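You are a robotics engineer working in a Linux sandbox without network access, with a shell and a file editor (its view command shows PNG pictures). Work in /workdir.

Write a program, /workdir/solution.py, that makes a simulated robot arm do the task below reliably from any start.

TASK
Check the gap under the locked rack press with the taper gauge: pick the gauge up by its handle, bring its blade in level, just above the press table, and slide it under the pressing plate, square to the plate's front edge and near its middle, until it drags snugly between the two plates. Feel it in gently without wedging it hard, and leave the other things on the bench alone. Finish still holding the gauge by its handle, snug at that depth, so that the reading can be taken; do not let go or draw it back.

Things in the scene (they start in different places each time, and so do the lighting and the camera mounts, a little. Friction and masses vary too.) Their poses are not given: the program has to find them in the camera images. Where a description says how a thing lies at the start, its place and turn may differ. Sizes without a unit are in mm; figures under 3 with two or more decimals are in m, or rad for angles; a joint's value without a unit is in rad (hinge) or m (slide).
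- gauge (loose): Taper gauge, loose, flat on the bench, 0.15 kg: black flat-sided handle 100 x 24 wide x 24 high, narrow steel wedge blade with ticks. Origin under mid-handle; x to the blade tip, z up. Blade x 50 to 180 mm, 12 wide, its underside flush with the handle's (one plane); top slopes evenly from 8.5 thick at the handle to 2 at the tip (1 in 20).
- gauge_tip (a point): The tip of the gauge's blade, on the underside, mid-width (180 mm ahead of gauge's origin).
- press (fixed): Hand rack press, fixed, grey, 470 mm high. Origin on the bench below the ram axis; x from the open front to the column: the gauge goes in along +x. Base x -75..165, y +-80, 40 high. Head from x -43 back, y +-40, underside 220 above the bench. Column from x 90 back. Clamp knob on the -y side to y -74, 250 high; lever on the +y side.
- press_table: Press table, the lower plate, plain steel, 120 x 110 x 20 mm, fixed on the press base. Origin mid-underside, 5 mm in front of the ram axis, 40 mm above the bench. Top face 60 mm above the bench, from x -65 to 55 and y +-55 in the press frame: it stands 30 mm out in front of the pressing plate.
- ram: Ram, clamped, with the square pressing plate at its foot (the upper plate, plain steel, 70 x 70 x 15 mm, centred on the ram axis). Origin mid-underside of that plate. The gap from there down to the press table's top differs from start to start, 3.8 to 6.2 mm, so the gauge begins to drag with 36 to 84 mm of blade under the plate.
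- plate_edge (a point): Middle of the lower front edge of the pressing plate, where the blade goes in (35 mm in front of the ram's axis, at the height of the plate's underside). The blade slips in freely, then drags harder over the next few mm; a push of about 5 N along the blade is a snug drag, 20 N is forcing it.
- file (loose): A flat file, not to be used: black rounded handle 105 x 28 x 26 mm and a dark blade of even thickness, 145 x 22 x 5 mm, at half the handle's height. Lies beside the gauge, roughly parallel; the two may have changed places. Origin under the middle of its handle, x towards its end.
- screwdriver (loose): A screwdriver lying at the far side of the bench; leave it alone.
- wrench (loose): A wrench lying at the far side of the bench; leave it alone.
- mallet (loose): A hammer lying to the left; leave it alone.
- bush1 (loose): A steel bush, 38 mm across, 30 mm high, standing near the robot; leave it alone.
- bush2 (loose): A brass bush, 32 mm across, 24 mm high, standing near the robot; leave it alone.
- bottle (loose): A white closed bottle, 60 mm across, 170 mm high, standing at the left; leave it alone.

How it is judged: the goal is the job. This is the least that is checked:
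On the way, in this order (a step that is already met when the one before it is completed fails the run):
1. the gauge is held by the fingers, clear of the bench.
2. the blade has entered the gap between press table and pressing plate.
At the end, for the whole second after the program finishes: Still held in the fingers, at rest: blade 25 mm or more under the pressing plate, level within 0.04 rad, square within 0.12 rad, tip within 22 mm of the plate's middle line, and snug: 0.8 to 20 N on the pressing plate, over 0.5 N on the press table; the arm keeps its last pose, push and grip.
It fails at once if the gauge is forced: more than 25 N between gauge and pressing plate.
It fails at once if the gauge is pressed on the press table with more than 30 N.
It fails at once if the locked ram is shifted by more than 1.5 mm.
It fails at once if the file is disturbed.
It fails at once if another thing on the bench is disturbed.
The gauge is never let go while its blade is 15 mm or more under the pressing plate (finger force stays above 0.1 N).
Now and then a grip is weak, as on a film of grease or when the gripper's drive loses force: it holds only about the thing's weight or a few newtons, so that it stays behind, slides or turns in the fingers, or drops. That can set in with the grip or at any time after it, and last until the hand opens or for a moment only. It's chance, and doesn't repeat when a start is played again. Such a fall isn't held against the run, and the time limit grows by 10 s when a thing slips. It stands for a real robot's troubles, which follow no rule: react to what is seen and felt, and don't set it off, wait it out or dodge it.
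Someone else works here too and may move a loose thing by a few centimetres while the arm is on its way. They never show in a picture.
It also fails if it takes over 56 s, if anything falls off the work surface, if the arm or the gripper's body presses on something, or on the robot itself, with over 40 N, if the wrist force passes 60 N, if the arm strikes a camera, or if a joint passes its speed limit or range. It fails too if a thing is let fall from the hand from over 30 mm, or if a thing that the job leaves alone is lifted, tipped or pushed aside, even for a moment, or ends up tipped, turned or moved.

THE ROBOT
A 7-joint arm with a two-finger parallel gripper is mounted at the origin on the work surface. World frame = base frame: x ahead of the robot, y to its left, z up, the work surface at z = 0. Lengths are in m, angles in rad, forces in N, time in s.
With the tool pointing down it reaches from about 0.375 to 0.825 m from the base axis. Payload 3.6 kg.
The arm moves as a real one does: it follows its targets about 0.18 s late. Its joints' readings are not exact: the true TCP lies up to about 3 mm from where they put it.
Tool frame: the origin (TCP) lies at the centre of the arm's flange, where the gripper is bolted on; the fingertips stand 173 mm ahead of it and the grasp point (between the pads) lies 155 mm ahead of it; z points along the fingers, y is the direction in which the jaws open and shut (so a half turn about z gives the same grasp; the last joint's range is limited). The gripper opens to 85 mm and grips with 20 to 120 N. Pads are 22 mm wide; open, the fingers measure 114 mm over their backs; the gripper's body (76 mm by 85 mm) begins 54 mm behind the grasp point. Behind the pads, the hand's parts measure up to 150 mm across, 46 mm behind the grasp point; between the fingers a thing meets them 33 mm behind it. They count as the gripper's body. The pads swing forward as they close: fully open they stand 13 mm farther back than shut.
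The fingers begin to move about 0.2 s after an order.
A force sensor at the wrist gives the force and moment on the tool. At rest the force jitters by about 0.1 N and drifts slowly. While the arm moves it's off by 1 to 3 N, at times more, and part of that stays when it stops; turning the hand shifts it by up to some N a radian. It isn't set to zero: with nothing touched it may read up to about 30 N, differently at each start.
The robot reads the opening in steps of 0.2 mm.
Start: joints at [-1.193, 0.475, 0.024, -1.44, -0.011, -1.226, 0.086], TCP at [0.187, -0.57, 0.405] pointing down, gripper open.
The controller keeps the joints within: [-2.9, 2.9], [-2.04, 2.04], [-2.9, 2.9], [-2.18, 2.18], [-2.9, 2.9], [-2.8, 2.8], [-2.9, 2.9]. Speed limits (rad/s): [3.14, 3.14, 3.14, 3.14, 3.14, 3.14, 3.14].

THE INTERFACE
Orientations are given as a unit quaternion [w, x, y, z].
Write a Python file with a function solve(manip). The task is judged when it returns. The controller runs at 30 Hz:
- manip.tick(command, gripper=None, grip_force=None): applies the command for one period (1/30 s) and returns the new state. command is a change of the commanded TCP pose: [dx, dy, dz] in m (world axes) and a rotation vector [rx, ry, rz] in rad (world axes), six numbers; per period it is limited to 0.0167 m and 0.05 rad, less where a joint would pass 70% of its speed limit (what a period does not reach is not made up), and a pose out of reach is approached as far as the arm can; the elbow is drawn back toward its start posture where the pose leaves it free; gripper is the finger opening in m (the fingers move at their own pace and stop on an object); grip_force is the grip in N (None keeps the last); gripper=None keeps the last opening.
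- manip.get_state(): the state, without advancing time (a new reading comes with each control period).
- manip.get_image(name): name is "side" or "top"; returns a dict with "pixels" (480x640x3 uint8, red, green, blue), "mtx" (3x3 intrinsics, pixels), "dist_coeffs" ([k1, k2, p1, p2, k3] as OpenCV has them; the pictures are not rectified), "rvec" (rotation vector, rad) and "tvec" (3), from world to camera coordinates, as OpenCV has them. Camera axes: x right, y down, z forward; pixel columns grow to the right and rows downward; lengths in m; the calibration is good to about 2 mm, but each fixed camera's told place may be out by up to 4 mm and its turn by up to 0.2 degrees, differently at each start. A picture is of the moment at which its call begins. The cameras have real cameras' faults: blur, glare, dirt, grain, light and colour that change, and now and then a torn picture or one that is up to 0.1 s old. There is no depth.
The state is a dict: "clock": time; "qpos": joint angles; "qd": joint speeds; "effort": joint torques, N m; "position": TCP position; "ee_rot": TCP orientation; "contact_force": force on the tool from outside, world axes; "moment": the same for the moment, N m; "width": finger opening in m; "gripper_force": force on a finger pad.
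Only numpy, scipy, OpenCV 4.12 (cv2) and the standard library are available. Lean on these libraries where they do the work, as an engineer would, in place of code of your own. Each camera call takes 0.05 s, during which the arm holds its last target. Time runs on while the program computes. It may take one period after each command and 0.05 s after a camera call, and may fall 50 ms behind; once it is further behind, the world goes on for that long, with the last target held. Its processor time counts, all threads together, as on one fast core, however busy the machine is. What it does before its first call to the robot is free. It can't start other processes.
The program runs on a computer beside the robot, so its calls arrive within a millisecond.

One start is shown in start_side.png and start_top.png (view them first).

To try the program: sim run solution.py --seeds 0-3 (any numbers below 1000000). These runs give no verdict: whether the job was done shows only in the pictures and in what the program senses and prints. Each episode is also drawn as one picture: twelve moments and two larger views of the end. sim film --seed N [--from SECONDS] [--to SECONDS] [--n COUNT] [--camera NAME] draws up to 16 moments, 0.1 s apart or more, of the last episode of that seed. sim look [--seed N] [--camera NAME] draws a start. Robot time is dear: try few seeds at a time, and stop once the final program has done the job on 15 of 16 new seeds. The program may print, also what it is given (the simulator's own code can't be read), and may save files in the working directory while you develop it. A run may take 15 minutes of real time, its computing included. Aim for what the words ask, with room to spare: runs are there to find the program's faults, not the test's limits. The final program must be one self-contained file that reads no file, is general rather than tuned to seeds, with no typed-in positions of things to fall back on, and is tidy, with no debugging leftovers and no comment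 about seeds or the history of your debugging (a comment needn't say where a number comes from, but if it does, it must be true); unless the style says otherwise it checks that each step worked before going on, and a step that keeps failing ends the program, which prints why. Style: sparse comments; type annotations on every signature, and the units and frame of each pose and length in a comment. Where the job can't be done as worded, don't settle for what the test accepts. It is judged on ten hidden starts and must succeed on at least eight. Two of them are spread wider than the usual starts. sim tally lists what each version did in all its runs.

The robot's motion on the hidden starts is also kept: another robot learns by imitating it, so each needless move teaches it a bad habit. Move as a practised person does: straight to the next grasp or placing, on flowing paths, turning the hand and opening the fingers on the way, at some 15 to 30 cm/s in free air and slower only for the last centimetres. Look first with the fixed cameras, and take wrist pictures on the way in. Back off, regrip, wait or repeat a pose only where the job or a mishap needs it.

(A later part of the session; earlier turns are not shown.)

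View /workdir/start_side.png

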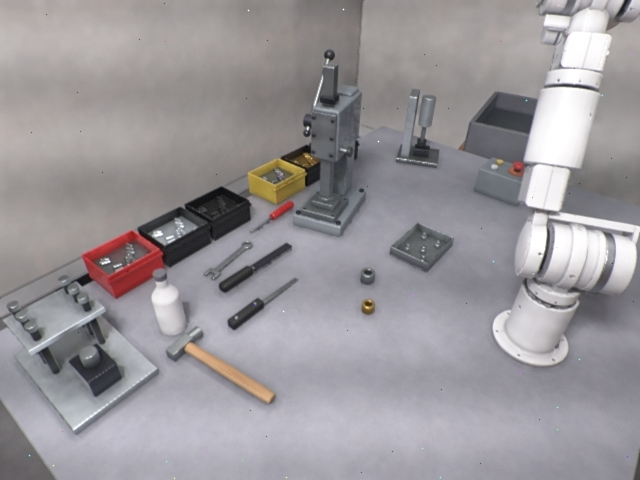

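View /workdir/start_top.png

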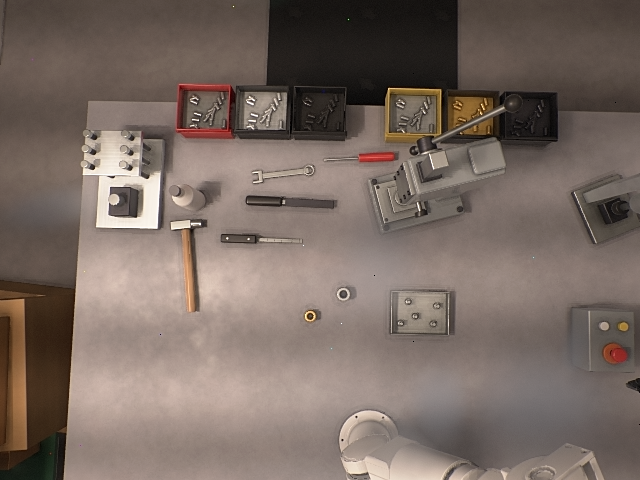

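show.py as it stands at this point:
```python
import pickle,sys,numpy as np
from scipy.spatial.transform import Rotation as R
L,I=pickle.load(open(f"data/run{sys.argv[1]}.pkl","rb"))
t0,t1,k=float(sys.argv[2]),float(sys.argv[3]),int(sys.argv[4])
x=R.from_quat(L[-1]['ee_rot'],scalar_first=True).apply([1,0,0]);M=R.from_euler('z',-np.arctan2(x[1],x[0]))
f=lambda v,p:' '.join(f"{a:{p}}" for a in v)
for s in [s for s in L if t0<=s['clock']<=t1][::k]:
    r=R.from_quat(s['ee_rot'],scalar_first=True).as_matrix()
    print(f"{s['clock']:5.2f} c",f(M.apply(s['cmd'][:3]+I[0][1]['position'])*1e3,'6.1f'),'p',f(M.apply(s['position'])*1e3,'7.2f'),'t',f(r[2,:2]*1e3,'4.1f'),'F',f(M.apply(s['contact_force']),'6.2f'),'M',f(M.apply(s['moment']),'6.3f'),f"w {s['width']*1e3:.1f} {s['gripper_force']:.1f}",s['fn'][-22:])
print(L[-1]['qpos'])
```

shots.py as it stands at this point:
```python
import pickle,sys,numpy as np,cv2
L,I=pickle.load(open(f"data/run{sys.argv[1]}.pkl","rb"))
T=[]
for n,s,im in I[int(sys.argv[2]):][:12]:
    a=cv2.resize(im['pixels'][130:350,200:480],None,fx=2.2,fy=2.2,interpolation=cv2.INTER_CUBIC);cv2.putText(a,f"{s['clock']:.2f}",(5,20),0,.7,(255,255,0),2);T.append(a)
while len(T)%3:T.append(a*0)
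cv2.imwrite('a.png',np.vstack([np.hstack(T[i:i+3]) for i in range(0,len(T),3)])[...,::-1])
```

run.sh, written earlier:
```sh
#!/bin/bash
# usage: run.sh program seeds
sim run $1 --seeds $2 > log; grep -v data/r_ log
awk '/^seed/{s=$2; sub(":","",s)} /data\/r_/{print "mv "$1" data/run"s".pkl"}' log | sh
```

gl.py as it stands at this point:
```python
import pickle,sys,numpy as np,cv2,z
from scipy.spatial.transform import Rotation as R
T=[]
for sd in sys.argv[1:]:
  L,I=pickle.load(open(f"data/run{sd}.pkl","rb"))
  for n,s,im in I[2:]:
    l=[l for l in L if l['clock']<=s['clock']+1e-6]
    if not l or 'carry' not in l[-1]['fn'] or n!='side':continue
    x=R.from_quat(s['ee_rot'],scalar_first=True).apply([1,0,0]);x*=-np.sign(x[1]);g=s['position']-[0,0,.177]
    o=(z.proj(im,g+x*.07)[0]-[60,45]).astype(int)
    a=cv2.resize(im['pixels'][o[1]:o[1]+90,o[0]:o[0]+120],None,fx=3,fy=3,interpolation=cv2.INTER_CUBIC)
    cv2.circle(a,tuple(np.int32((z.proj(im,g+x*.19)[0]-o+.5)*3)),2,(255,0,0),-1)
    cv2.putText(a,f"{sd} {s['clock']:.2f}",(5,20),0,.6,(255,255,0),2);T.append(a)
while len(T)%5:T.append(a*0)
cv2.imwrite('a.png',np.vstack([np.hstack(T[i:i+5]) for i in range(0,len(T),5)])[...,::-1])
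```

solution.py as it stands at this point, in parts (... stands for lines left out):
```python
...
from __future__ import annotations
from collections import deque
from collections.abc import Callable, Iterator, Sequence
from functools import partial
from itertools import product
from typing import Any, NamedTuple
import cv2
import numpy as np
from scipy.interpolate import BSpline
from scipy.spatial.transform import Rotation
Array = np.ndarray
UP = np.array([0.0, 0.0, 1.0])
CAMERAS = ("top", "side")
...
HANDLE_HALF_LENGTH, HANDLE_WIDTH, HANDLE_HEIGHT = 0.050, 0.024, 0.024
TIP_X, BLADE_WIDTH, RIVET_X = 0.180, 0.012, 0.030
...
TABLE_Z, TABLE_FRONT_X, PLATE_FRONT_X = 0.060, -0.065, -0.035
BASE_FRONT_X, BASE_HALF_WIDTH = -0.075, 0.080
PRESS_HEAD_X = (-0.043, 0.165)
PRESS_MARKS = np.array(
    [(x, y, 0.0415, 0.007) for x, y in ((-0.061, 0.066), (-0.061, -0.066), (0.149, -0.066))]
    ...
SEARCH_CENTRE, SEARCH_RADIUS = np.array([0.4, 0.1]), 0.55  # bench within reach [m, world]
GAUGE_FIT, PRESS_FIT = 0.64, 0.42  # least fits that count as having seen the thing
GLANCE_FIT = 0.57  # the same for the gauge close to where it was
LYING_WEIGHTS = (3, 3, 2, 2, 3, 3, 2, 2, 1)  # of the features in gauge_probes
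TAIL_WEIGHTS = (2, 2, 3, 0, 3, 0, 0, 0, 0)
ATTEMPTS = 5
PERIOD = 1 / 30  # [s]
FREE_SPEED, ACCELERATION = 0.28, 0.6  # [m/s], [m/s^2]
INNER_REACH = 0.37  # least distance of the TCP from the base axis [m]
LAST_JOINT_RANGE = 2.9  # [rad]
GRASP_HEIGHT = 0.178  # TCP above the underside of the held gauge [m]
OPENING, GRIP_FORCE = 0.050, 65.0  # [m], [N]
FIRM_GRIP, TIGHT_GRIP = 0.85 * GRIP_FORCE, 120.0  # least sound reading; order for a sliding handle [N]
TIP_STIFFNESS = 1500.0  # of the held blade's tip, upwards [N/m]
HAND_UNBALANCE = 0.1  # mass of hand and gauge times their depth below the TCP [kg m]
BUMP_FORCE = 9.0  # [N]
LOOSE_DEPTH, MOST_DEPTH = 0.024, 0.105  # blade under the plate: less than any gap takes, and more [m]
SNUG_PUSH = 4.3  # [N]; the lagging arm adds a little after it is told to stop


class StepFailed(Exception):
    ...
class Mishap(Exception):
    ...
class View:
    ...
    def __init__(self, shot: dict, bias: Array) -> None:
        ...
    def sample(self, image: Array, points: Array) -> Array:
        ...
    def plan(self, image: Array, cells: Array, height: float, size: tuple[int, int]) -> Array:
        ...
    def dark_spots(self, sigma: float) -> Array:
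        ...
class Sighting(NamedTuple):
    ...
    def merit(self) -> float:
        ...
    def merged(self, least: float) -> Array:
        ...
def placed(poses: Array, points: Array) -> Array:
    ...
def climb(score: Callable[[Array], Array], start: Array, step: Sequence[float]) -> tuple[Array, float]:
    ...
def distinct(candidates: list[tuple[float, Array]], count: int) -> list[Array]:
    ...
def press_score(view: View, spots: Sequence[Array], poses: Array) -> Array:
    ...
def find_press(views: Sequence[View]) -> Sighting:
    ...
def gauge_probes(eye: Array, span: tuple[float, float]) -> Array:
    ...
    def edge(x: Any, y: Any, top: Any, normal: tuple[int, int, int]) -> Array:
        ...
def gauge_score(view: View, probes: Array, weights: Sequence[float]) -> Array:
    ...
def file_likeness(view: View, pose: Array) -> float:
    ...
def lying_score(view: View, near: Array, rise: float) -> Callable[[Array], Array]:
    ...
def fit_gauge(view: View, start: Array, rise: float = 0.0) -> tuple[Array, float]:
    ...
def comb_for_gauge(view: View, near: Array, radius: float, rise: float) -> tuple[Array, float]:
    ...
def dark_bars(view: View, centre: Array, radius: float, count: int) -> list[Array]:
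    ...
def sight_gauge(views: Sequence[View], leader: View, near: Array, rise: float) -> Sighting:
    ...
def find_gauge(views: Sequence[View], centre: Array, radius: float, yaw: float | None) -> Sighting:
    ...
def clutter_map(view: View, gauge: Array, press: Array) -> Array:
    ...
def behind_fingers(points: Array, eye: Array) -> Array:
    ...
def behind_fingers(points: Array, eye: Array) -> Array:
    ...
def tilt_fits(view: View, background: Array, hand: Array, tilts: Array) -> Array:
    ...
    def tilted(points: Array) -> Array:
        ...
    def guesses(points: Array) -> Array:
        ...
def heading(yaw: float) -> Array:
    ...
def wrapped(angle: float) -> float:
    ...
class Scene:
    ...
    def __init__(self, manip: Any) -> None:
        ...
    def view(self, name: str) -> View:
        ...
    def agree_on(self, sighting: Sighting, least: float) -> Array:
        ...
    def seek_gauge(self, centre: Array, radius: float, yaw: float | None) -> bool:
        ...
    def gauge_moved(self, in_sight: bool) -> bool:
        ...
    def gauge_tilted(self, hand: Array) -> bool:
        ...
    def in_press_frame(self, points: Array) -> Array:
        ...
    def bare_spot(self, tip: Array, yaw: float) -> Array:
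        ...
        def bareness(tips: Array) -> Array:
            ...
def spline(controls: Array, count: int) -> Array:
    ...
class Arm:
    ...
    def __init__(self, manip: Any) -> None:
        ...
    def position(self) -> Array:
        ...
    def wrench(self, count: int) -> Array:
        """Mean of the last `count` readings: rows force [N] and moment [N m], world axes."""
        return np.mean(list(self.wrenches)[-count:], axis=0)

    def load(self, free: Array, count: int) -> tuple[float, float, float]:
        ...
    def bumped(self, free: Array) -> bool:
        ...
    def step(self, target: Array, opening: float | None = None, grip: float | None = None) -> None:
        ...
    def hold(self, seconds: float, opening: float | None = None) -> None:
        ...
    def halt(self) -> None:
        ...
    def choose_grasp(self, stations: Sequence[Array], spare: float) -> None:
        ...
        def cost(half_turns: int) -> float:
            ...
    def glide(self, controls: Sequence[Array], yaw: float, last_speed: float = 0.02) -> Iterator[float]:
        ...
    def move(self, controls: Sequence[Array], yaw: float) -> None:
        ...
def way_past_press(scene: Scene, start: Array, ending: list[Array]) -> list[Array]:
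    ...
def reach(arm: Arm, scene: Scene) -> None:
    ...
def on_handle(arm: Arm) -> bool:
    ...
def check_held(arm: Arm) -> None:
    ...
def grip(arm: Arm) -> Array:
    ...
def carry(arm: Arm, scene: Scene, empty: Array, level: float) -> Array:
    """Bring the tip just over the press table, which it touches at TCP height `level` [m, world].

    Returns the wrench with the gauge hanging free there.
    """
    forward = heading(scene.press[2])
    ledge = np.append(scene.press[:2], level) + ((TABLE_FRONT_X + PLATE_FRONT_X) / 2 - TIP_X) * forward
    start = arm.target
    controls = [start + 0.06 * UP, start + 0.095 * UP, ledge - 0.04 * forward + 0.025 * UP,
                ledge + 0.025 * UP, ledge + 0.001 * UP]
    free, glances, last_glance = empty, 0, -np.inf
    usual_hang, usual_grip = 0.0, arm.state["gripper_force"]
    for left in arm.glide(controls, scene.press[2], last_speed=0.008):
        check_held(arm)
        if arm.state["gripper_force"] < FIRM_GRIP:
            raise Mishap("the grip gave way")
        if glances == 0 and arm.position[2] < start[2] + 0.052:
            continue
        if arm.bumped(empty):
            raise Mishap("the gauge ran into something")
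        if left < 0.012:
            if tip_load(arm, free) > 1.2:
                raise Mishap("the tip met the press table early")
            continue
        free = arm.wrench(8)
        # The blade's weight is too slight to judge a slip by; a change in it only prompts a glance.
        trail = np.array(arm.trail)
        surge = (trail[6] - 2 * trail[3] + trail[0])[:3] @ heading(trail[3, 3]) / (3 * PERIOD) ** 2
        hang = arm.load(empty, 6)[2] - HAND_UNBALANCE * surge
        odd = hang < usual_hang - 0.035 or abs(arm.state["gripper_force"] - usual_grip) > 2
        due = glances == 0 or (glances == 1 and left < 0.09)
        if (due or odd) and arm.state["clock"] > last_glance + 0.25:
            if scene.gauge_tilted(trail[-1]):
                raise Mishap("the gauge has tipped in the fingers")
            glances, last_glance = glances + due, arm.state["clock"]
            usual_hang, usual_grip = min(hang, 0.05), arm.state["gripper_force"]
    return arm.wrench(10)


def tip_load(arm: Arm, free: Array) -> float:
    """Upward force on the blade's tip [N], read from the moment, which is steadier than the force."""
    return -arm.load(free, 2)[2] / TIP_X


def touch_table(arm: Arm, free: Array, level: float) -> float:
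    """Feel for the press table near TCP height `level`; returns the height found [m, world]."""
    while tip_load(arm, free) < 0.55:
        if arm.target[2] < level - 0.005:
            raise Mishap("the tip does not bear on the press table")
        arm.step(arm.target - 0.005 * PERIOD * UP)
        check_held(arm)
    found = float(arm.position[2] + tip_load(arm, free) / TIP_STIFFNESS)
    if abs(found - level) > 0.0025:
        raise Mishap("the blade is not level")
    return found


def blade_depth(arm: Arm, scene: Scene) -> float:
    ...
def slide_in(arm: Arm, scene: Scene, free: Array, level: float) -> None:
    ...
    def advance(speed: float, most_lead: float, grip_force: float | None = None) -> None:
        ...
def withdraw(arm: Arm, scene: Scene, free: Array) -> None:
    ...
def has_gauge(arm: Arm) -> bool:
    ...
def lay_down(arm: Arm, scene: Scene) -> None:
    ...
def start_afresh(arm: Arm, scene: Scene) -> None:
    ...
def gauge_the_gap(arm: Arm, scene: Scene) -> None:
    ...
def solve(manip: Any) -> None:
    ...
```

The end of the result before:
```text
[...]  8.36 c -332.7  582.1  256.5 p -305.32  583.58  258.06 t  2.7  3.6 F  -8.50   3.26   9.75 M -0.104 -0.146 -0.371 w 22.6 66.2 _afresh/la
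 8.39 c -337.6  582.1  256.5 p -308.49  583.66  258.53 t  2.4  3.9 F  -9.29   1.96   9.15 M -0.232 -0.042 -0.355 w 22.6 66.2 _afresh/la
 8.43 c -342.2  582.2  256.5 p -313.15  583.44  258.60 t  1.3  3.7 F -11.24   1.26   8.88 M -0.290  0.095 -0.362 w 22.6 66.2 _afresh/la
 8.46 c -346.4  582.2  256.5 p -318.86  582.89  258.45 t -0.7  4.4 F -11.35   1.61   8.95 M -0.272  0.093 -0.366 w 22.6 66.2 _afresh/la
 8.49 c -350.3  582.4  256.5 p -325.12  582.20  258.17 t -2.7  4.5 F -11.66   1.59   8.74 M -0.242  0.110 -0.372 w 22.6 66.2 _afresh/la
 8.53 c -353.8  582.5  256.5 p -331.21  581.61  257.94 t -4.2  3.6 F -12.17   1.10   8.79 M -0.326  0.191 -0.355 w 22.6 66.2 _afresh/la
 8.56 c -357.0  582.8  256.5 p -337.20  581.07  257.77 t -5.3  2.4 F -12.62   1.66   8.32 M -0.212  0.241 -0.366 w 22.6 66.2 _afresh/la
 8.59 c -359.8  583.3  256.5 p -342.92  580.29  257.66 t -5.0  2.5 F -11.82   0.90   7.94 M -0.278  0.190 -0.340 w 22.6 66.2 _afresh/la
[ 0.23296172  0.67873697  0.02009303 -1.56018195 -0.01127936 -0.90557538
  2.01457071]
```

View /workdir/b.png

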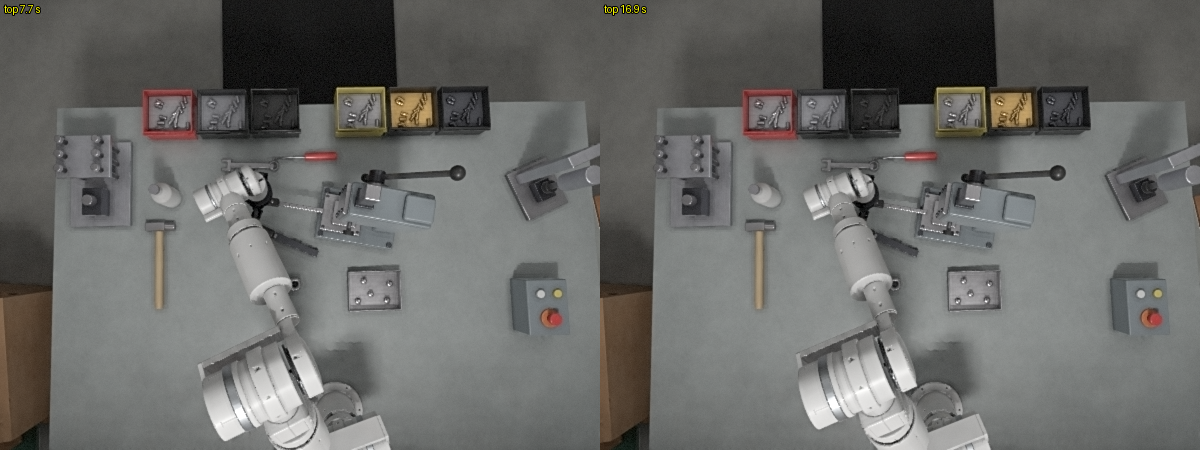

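```bash
cd /workdir; python3 show.py 200 15.2 16.8 3 | cut -c1-150;  sim film --seed 200 --from 16.0 --to 16.2 --n 2 --camera top; python3 - <<'E'
import cv2,numpy as np,glob,os,pickle
from work import *
f=max(glob.glob('pics/part_*'),key=os.path.getmtime)
a=cv2.imread('b.png')[160:260,840:980];b=cv2.imread(f)[160:260,240:380]
cv2.imwrite('a.png',cv2.resize(np.hstack([a,b]),None,fx=6,fy=6,interpolation=cv2.INTER_CUBIC))
L,I=pickle.load(open("data/run200.pkl","rb"))
class M:
    def get_image(s,n): return I[n=='side'][2]
print(find_press([View(I[k][2],np.zeros(3)) for k in (0,1)]));sc=Scene(M());print(sc.bias)
k=[i for i,x in enumerate(I) if x[1]['clock']>9][0]
print(find_gauge([View(I[j][2],sc.bias[I[j][0]]) for j in (k,k+1)],np.array([.66,.25]),.2,-1.85))
E
```

View /workdir/a.png

```text
15.22 c -303.2  581.5  250.2 p -305.40  582.75  257.89 t -0.1  5.6 F -12.00   1.06   8.62 M -0.332  0.209 -0.367 w 22.6 65.9 ge_the_gap/carry/glide
15.32 c -302.3  581.5  246.8 p -304.12  581.36  254.75 t -2.1  4.0 F -12.06   0.82   8.48 M -0.307  0.178 -0.366 w 22.6 65.9 ge_the_gap/carry/glide
15.42 c -301.9  581.5  244.2 p -302.90  580.85  252.79 t -3.5  1.3 F -11.57   0.88   8.73 M -0.332  0.174 -0.367 w 22.6 65.9 ge_the_gap/carry/glide
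15.52 c -301.7  581.5  242.3 p -302.09  580.76  249.73 t -3.6  0.9 F -11.42   1.15   8.20 M -0.304  0.168 -0.366 w 22.6 65.9 ge_the_gap/carry/glide
15.62 c -301.7  581.5  241.0 p -301.50  580.74  246.34 t -2.9  2.2 F -11.20   1.06   8.82 M -0.314  0.190 -0.353 w 22.6 65.9 ge_the_gap/carry/glide
15.72 c -301.7  581.5  240.0 p -301.04  580.85  243.72 t -2.3  3.2 F -11.75   1.27   8.43 M -0.301  0.190 -0.370 w 22.6 65.9 ge_the_gap/carry/glide
15.82 c -301.7  581.5  239.6 p -300.70  580.98  241.90 t -1.8  3.9 F -11.97   1.22   8.13 M -0.299  0.176 -0.383 w 22.6 65.9 ge_the_gap/touch_table
15.92 c -301.7  581.5  239.1 p -300.61  581.01  240.82 t -1.6  4.2 F -11.74   1.28   8.05 M -0.306  0.175 -0.366 w 22.6 65.9 ge_the_gap/touch_table
16.02 c -301.7  581.5  238.6 p -300.85  580.89  240.08 t -1.5  4.4 F -11.62   1.27   8.72 M -0.309  0.175 -0.368 w 22.6 65.9 ge_the_gap/touch_table
16.12 c -301.7  581.5  238.1 p -301.18  580.72  239.47 t -1.5  4.5 F -12.11   0.92   8.63 M -0.307  0.182 -0.378 w 22.6 65.9 ge_the_gap/touch_table
16.22 c -301.7  581.5  237.6 p -301.37  580.61  238.92 t -1.5  4.5 F -11.60   1.26   8.68 M -0.320  0.186 -0.369 w 22.6 65.9 ge_the_gap/touch_table
16.32 c -301.7  581.5  237.1 p -301.46  580.57  238.42 t -1.4  4.5 F -11.86   0.93   9.07 M -0.316  0.123 -0.372 w 22.6 66.0 ge_the_gap/touch_table
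16.42 c -301.7  581.5  236.6 p -301.51  580.56  237.98 t -1.3  4.5 F -11.48   1.05   9.15 M -0.307  0.060 -0.361 w 22.6 66.1 ge_the_gap/touch_table
16.52 c -299.5  581.5  238.1 p -301.53  580.47  237.70 t -1.3  4.6 F -11.94   1.22   9.67 M -0.299  0.039 -0.362 w 22.6 66.1 e_gap/slide_in/advance
16.62 c -297.3  581.5  238.1 p -301.57  579.99  237.38 t -1.0  5.2 F -12.09   0.95   9.65 M -0.271  0.036 -0.318 w 22.6 66.2 e_gap/slide_in/advance
16.72 c -295.1  581.5  238.1 p -301.67  579.27  236.71 t -0.7  4.9 F -11.77   1.55  10.90 M -0.174 -0.149 -0.254 w 22.6 66.4 e_gap/slide_in/advance
[ 0.23296172  0.67873697  0.02009303 -1.56018195 -0.01127936 -0.90557538
  2.01457071]
picture: /workdir/pics/part_3_200.png
Sighting(poses=array([[ 0.5856    , -0.043     , -1.74559265],
       [ 0.5841    , -0.0334    , -1.76959265]]), fits=array([0.53594154, 0.57304686]), rise=0.0)
press [0.54 0.57] [ 0.586 -0.043 -1.746]
seek [ 0.515  0.391 -1.718] [0.84 0.88]
{'top': array([-0.0006, -0.0045,  0.    ]), 'side': array([0.0006, 0.0045, 0.    ])}
Sighting(poses=array([[ 0.6559916 ,  0.24978203, -1.81189663],
       [ 0.6553916 ,  0.25128203, -1.81989663]]), fits=array([0.69843153, 0.8487879 ]), rise=0.0)
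```

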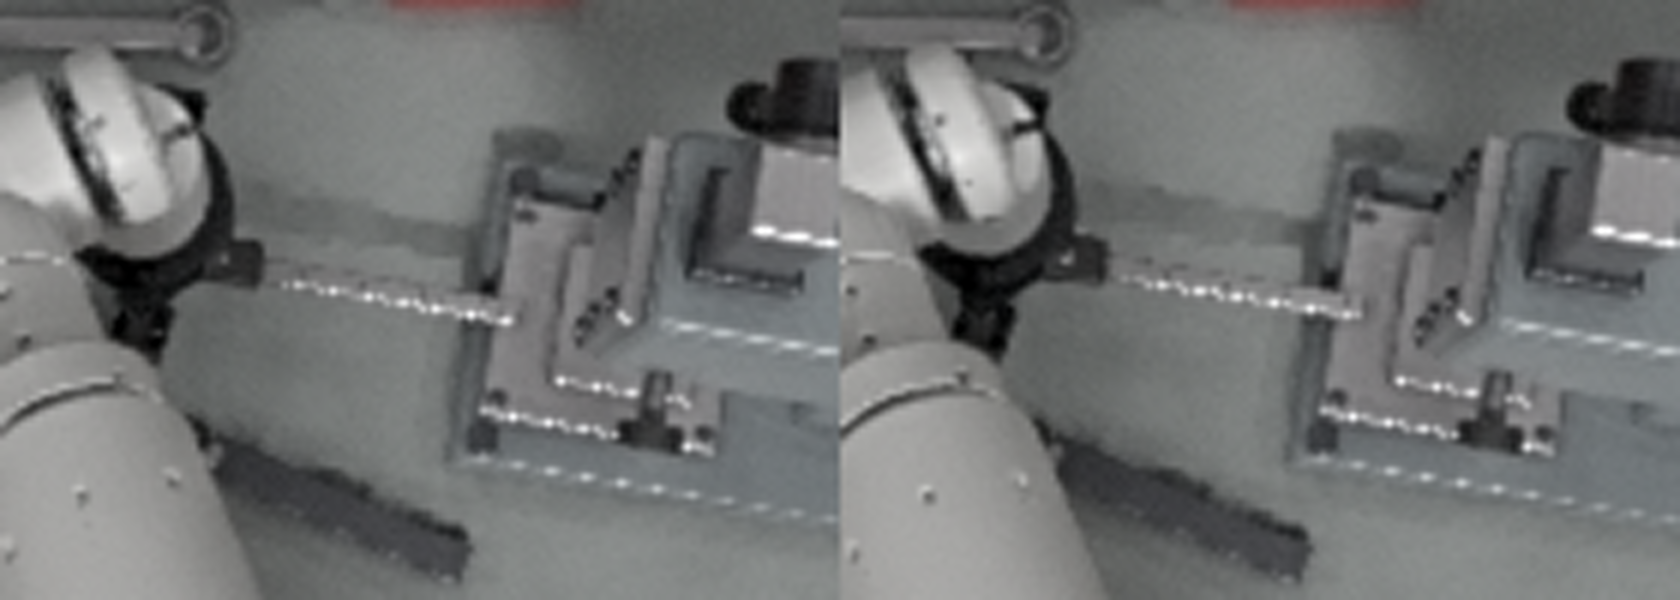

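```bash
cd /workdir; python3 - <<'E'
s=open('work.py').read()
def rep(a,b):
    global s
    assert s.count(a)==1,(a,s.count(a)); s=s.replace(a,b)
rep('"""Mean of the last','"""Median of the last');rep("np.mean(list(self.wrenches)","np.median(list(self.wrenches)")
rep('''    return -arm.load(free, 2)[2] / TIP_X
''','''    push, _, moment = arm.load(free, 3)
    jerk = min(push, 0.0) * HAND_DEPTH  # the hand's own inertia tips it the same way [N m]
    return (jerk - moment) / TIP_X
''')
rep("HAND_UNBALANCE = 0.1  # mass of hand and gauge times their depth below the TCP [kg m]","HAND_MASS, HAND_DEPTH = 1.1, 0.09  # of hand and gauge [kg]; their centre of mass below the TCP [m]")
rep("HAND_UNBALANCE * surge","HAND_MASS * HAND_DEPTH * surge")
rep("if arm.target[2] < level - 0.005:","if arm.position[2] < level - 0.0035 or arm.target[2] < level - 0.009:")
open('work.py','w').write(s)
E
python3 - <<'E'
import pickle,numpy as np
from scipy.spatial.transform import Rotation as R
for sd in "5 7 8a 9 10 11 12a 12 14 15 17 18b 19 20 21t 104 200".split():
    L,I=pickle.load(open(f"data/run{sd}.pkl","rb"));W=np.array([[s['contact_force'],s['moment']] for s in L]);o=[]
    for e in [i for i in range(len(L)-1) if 'carry' in L[i]['fn'] and 'carry' not in L[i+1]['fn']]:
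        full='touch' in L[e+1]['fn'];b=e-(17 if full else 4)
        y=R.from_quat(L[e]['ee_rot'],scalar_first=True).as_euler('xyz')[2];y-=np.pi*(y>0);x=np.array([np.cos(y),np.sin(y),0]);fr=np.median(W[b-8:b],0)
        f=lambda i:(lambda d:(min(-d[0]@x,0)*.09-d[1]@np.cross([0,0,1],x))/.18)(np.median(W[i-2:i+1],0)-fr)
        o.append(('ok' if full else 'MISHAP',round(float(max(f(i) for i in range(b,e+(1 if full else 3)))),2)))
    print(sd,o)
E
grep -v '#DBG' work.py > solution.py; sim run solution.py --seeds 200 | grep -v drawn; sim run solution.py --seeds 300-307 | grep -v drawn
```

```text
5 [('ok', 0.04)]
7 [('ok', -0.11)]
8a [('MISHAP', 2.29), ('ok', 0.02), ('ok', 0.03), ('ok', 0.02)]
9 [('ok', 0.15)]
10 [('ok', 0.12)]
11 [('ok', 0.15)]
12a [('MISHAP', 2.47), ('ok', 0.06)]
12 [('MISHAP', 0.01), ('MISHAP', 0.03), ('ok', 0.0)]
14 [('MISHAP', -0.03), ('ok', 0.03)]
15 [('MISHAP', -0.0), ('ok', 0.17)]
17 [('ok', -0.01)]
18b [('ok', 0.14), ('ok', 0.2), ('ok', -0.27)]
19 [('ok', 0.02), ('ok', 0.02)]
20 [('ok', 0.01)]
21t [('ok', 0.22), ('ok', 0.08)]
104 [('MISHAP', 0.02), ('ok', 0.2)]
200 [('MISHAP', 0.14), ('ok', -0.06)]
seed 200: ran (14.82 s, 0.24 s of it while the program computed)
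  peaks (forces smoothed over 0.04 s; joint_speed as a share of its limit): {'wrist_N': 7.84, 'joint_speed': 0.31}
  printed:
    Snug at about 65 mm, pushing 6.2 N.
1 run
seed 300: ran (14.6 s, 0.27 s of it while the program computed)
  peaks (forces smoothed over 0.04 s; joint_speed as a share of its limit): {'wrist_N': 8.13, 'joint_speed': 0.35}; upsets: ['gauge was moved 15 mm at 3.7 s']
  printed:
    Snug at about 74 mm, pushing 6.6 N.
seed 301: ran (15.76 s, 0.26 s of it while the program computed)
  peaks (forces smoothed over 0.04 s; joint_speed as a share of its limit): {'wrist_N': 8.28, 'joint_speed': 0.44}; upsets: ['gauge was moved 23 mm at 3.7 s']
  printed:
    Snug at about 83 mm, pushing 5.9 N.
seed 302: ran (16.3 s, 0.38 s of it while the program computed)
  peaks (forces smoothed over 0.04 s; joint_speed as a share of its limit): {'wrist_N': 27.65, 'joint_speed': 0.27}; upsets: ['gauge was moved 35 mm at 3.6 s']
  printed:
    Mishap at 5.3 s: the fingers touched something on the way down.
    Snug at about 46 mm, pushing 4.4 N.
seed 303: ran (14.82 s, 0.26 s of it while the program computed)
  peaks (forces smoothed over 0.04 s; joint_speed as a share of its limit): {'wrist_N': 8.2, 'joint_speed': 0.29}
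  printed:
    Snug at about 77 mm, pushing 6.8 N.
seed 304: ran (12.86 s, 0.26 s of it while the program computed)
  peaks (forces smoothed over 0.04 s; joint_speed as a share of its limit): {'wrist_N': 6.07, 'joint_speed': 0.3}
  printed:
    Snug at about 47 mm, pushing 6.0 N.
seed 305: ran (23.97 s, 0.88 s of it while the program computed)
  peaks (forces smoothed over 0.04 s; joint_speed as a share of its limit): {'wrist_N': 9.5, 'joint_speed': 0.27}; upsets: ['gauge was moved 32 mm at 3.5 s']
  printed:
    Mishap at 6.6 s: the grip gave way.
    Snug at about 39 mm, pushing 5.0 N.
seed 306: ran (17.84 s, 0.26 s of it while the program computed)
  peaks (forces smoothed over 0.04 s; joint_speed as a share of its limit): {'wrist_N': 6.57, 'joint_speed': 0.41}; upsets: ['gauge was moved 31 mm at 3.6 s']
  printed:
    Mishap at 6.3 s: the grip gave way.
    Snug at about 84 mm, pushing 6.4 N.
seed 307: ran (13.58 s, 0.25 s of it while the program computed)
  peaks (forces smoothed over 0.04 s; joint_speed as a share of its limit): {'wrist_N': 6.05, 'joint_speed': 0.29}
  printed:
    Snug at about 49 mm, pushing 6.1 N.
8 run
```

```bash
cd /workdir; sim tally | tail -1; sim film --seed 302 --from 4.5 --to 5.4 --n 4 --camera side; cp $(ls -t pics/part_* | head -1) b.png; cat work.py logtail.py > dev.py; echo "def grip(arm): raise StepFailed('test ends')" >> dev.py; ./run.sh dev.py 302; python3 show.py 302 4.2 5.8 2 | cut -c1-150; python3 shots.py 302 0
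```

View /workdir/b.png

View /workdir/a.png

```text
version 21, solution.py as it stands: 9 runs, on seeds 200,300-307; peak wrist force 28 N, highest fall 1 mm, largest shift of a thing to be left alone 7 mm
picture: /workdir/pics/part_4_302.png
seed 302: ran (9.64 s, 0.39 s of it while the program computed)
  peaks (forces smoothed over 0.04 s; joint_speed as a share of its limit): {'wrist_N': 27.66, 'joint_speed': 0.27}; upsets: ['gauge was moved 35 mm at 3.6 s']
  printed:
    press [0.63 0.67] [ 0.632 -0.139 -1.518]
    seek [ 0.547  0.265 -1.476] [0.92 0.91]
    room 0.233 0.388
    glance side [-31. -14.   0.] 0.83
    glance side [0. 0. 0.] 0.83
    Mishap at 5.3 s: the fingers touched something on the way down.
    seek [ 0.518  0.25  -1.499] [0.58 0.83]
    glance side [-1.  0.  8.] 0.82
    Giving up: test ends.
seed 302 drawn, picture: /workdir/pics/film_68_302.png
1 run
 4.21 c -216.5  553.0  283.6 p -209.75  547.28  299.02 t -2.4  2.3 F  -6.38  -2.59   1.69 M  0.084 -0.097  0.024 w 50.0 0.0 ge_the_gap/reach/glide
 4.28 c -217.1  548.6  282.2 p -212.76  549.45  293.25 t -1.7  2.6 F  -6.52  -2.44   1.91 M  0.093 -0.099  0.031 w 50.0 0.0 ge_the_gap/reach/glide
 4.34 c -216.1  542.2  279.6 p -214.68  549.83  289.10 t -0.5  2.3 F  -5.98  -2.79   0.90 M  0.037 -0.125  0.028 w 50.0 0.0 ge_the_gap/reach/glide
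 4.41 c -215.2  538.2  274.1 p -215.91  548.92  287.07 t -2.0 -2.0 F  -5.94  -1.66   2.72 M  0.109 -0.091  0.023 w 50.0 0.0 ge_the_gap/reach/glide
 4.47 c -214.7  535.8  265.4 p -215.94  545.06  282.93 t -2.0 -0.5 F  -5.93  -2.55   1.95 M  0.047 -0.106  0.034 w 50.0 0.0 ge_the_gap/reach/glide
 4.54 c -214.4  534.3  253.8 p -215.74  541.03  277.71 t -1.5  0.8 F  -5.72  -2.78   2.62 M  0.058 -0.118  0.029 w 50.0 0.0 ge_the_gap/reach/glide
 4.66 c -214.2  533.6  240.9 p -215.83  535.63  262.98 t -0.7  5.1 F  -6.63  -2.77   0.98 M  0.044 -0.093  0.026 w 50.0 0.0 ge_the_gap/reach/glide
 4.72 c -214.1  533.2  229.4 p -215.27  534.31  254.94 t -0.6  5.3 F  -6.14  -2.84   2.30 M  0.050 -0.121  0.032 w 50.0 0.0 ge_the_gap/reach/glide
 4.79 c -214.1  533.1  219.2 p -214.94  533.61  246.01 t -1.0  4.6 F  -6.08  -2.60   2.48 M  0.057 -0.114  0.026 w 50.0 0.0 ge_the_gap/reach/glide
 4.86 c -214.1  533.0  210.4 p -214.71  533.02  236.18 t -1.0  5.1 F  -5.58  -2.53   2.06 M  0.056 -0.121  0.023 w 50.0 0.0 ge_the_gap/reach/glide
 4.92 c -214.1  533.0  203.0 p -214.60  532.64  226.43 t -0.9  5.4 F  -6.29  -2.54   1.40 M  0.060 -0.129  0.029 w 50.0 0.0 ge_the_gap/reach/glide
 4.99 c -214.1  533.0  197.0 p -214.51  532.45  217.34 t -1.0  5.3 F  -6.49  -1.98   1.59 M  0.056 -0.123  0.021 w 50.0 0.0 ge_the_gap/reach/glide
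 5.06 c -214.1  533.0  192.1 p -214.42  532.30  209.26 t -1.2  5.3 F  -6.32  -2.84   1.99 M  0.060 -0.130  0.029 w 50.0 0.0 ge_the_gap/reach/glide
 5.12 c -214.1  533.0  188.1 p -214.34  532.20  202.39 t -1.3  5.2 F  -6.44  -2.80   1.85 M  0.073 -0.123  0.033 w 50.0 0.0 ge_the_gap/reach/glide
 5.19 c -214.1  533.0  184.9 p -214.29  532.14  196.69 t -1.3  5.1 F  -6.11  -2.37   1.39 M  0.063 -0.118  0.024 w 50.0 0.0 ge_the_gap/reach/glide
 5.26 c -214.1  533.0  182.3 p -214.25  532.11  192.01 t -1.4  5.0 F  -6.15  -2.36   2.01 M  0.072 -0.138  0.033 w 50.0 0.0 ge_the_gap/reach/glide
 5.33 c -214.1  533.0  180.2 p -214.08  532.50  189.21 t -0.6  3.6 F  -5.87  -1.86  23.78 M -0.725 -0.156  0.053 w 50.0 11.1 ge_the_gap/reach/glide
 5.39 c -214.1  532.5  189.1 p -212.97  533.71  188.32 t  2.4 -1.9 F  -6.23   0.46  32.05 M -0.487 -0.018  0.019 w 50.0 15.4 start_afresh/halt/hold
 5.46 c -214.1  532.5  189.1 p -211.35  534.31  188.29 t  1.3 -4.5 F  -6.47   0.08  24.96 M -0.269 -0.044  0.016 w 50.0 11.9 start_afresh/halt/hold
 5.53 c -214.1  532.5  189.1 p -210.34  534.98  188.35 t -1.8 -4.7 F  -8.19   0.01  22.35 M -0.149  0.186  0.010 w 50.0 10.2 start_afresh/halt/hold
 5.59 c -214.1  532.5  189.1 p -210.12  534.78  188.53 t -2.9 -3.4 F  -7.32   0.40  20.13 M -0.009  0.183 -0.035 w 50.0 9.1 start_afresh/hold
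 5.66 c -214.1  532.5  189.1 p -210.66  534.21  188.69 t -2.0 -2.2 F  -6.83  -0.12  19.59 M -0.122  0.141 -0.015 w 50.0 8.9 start_afresh/hold
 5.72 c -214.1  532.5  189.1 p -211.04  533.77  188.84 t -2.2 -1.3 F  -6.54  -0.33  19.54 M -0.164  0.091 -0.016 w 50.0 8.6 start_afresh/hold
 5.79 c -214.1  532.5  189.1 p -211.36  533.38  188.97 t -3.8 -0.4 F  -7.44  -0.92  19.06 M -0.217  0.168 -0.022 w 50.0 8.5 start_afresh/hold
[ 0.49805249  0.68401882  0.04357306 -1.73959501 -0.03711926 -0.72072582
  2.05990826]
```

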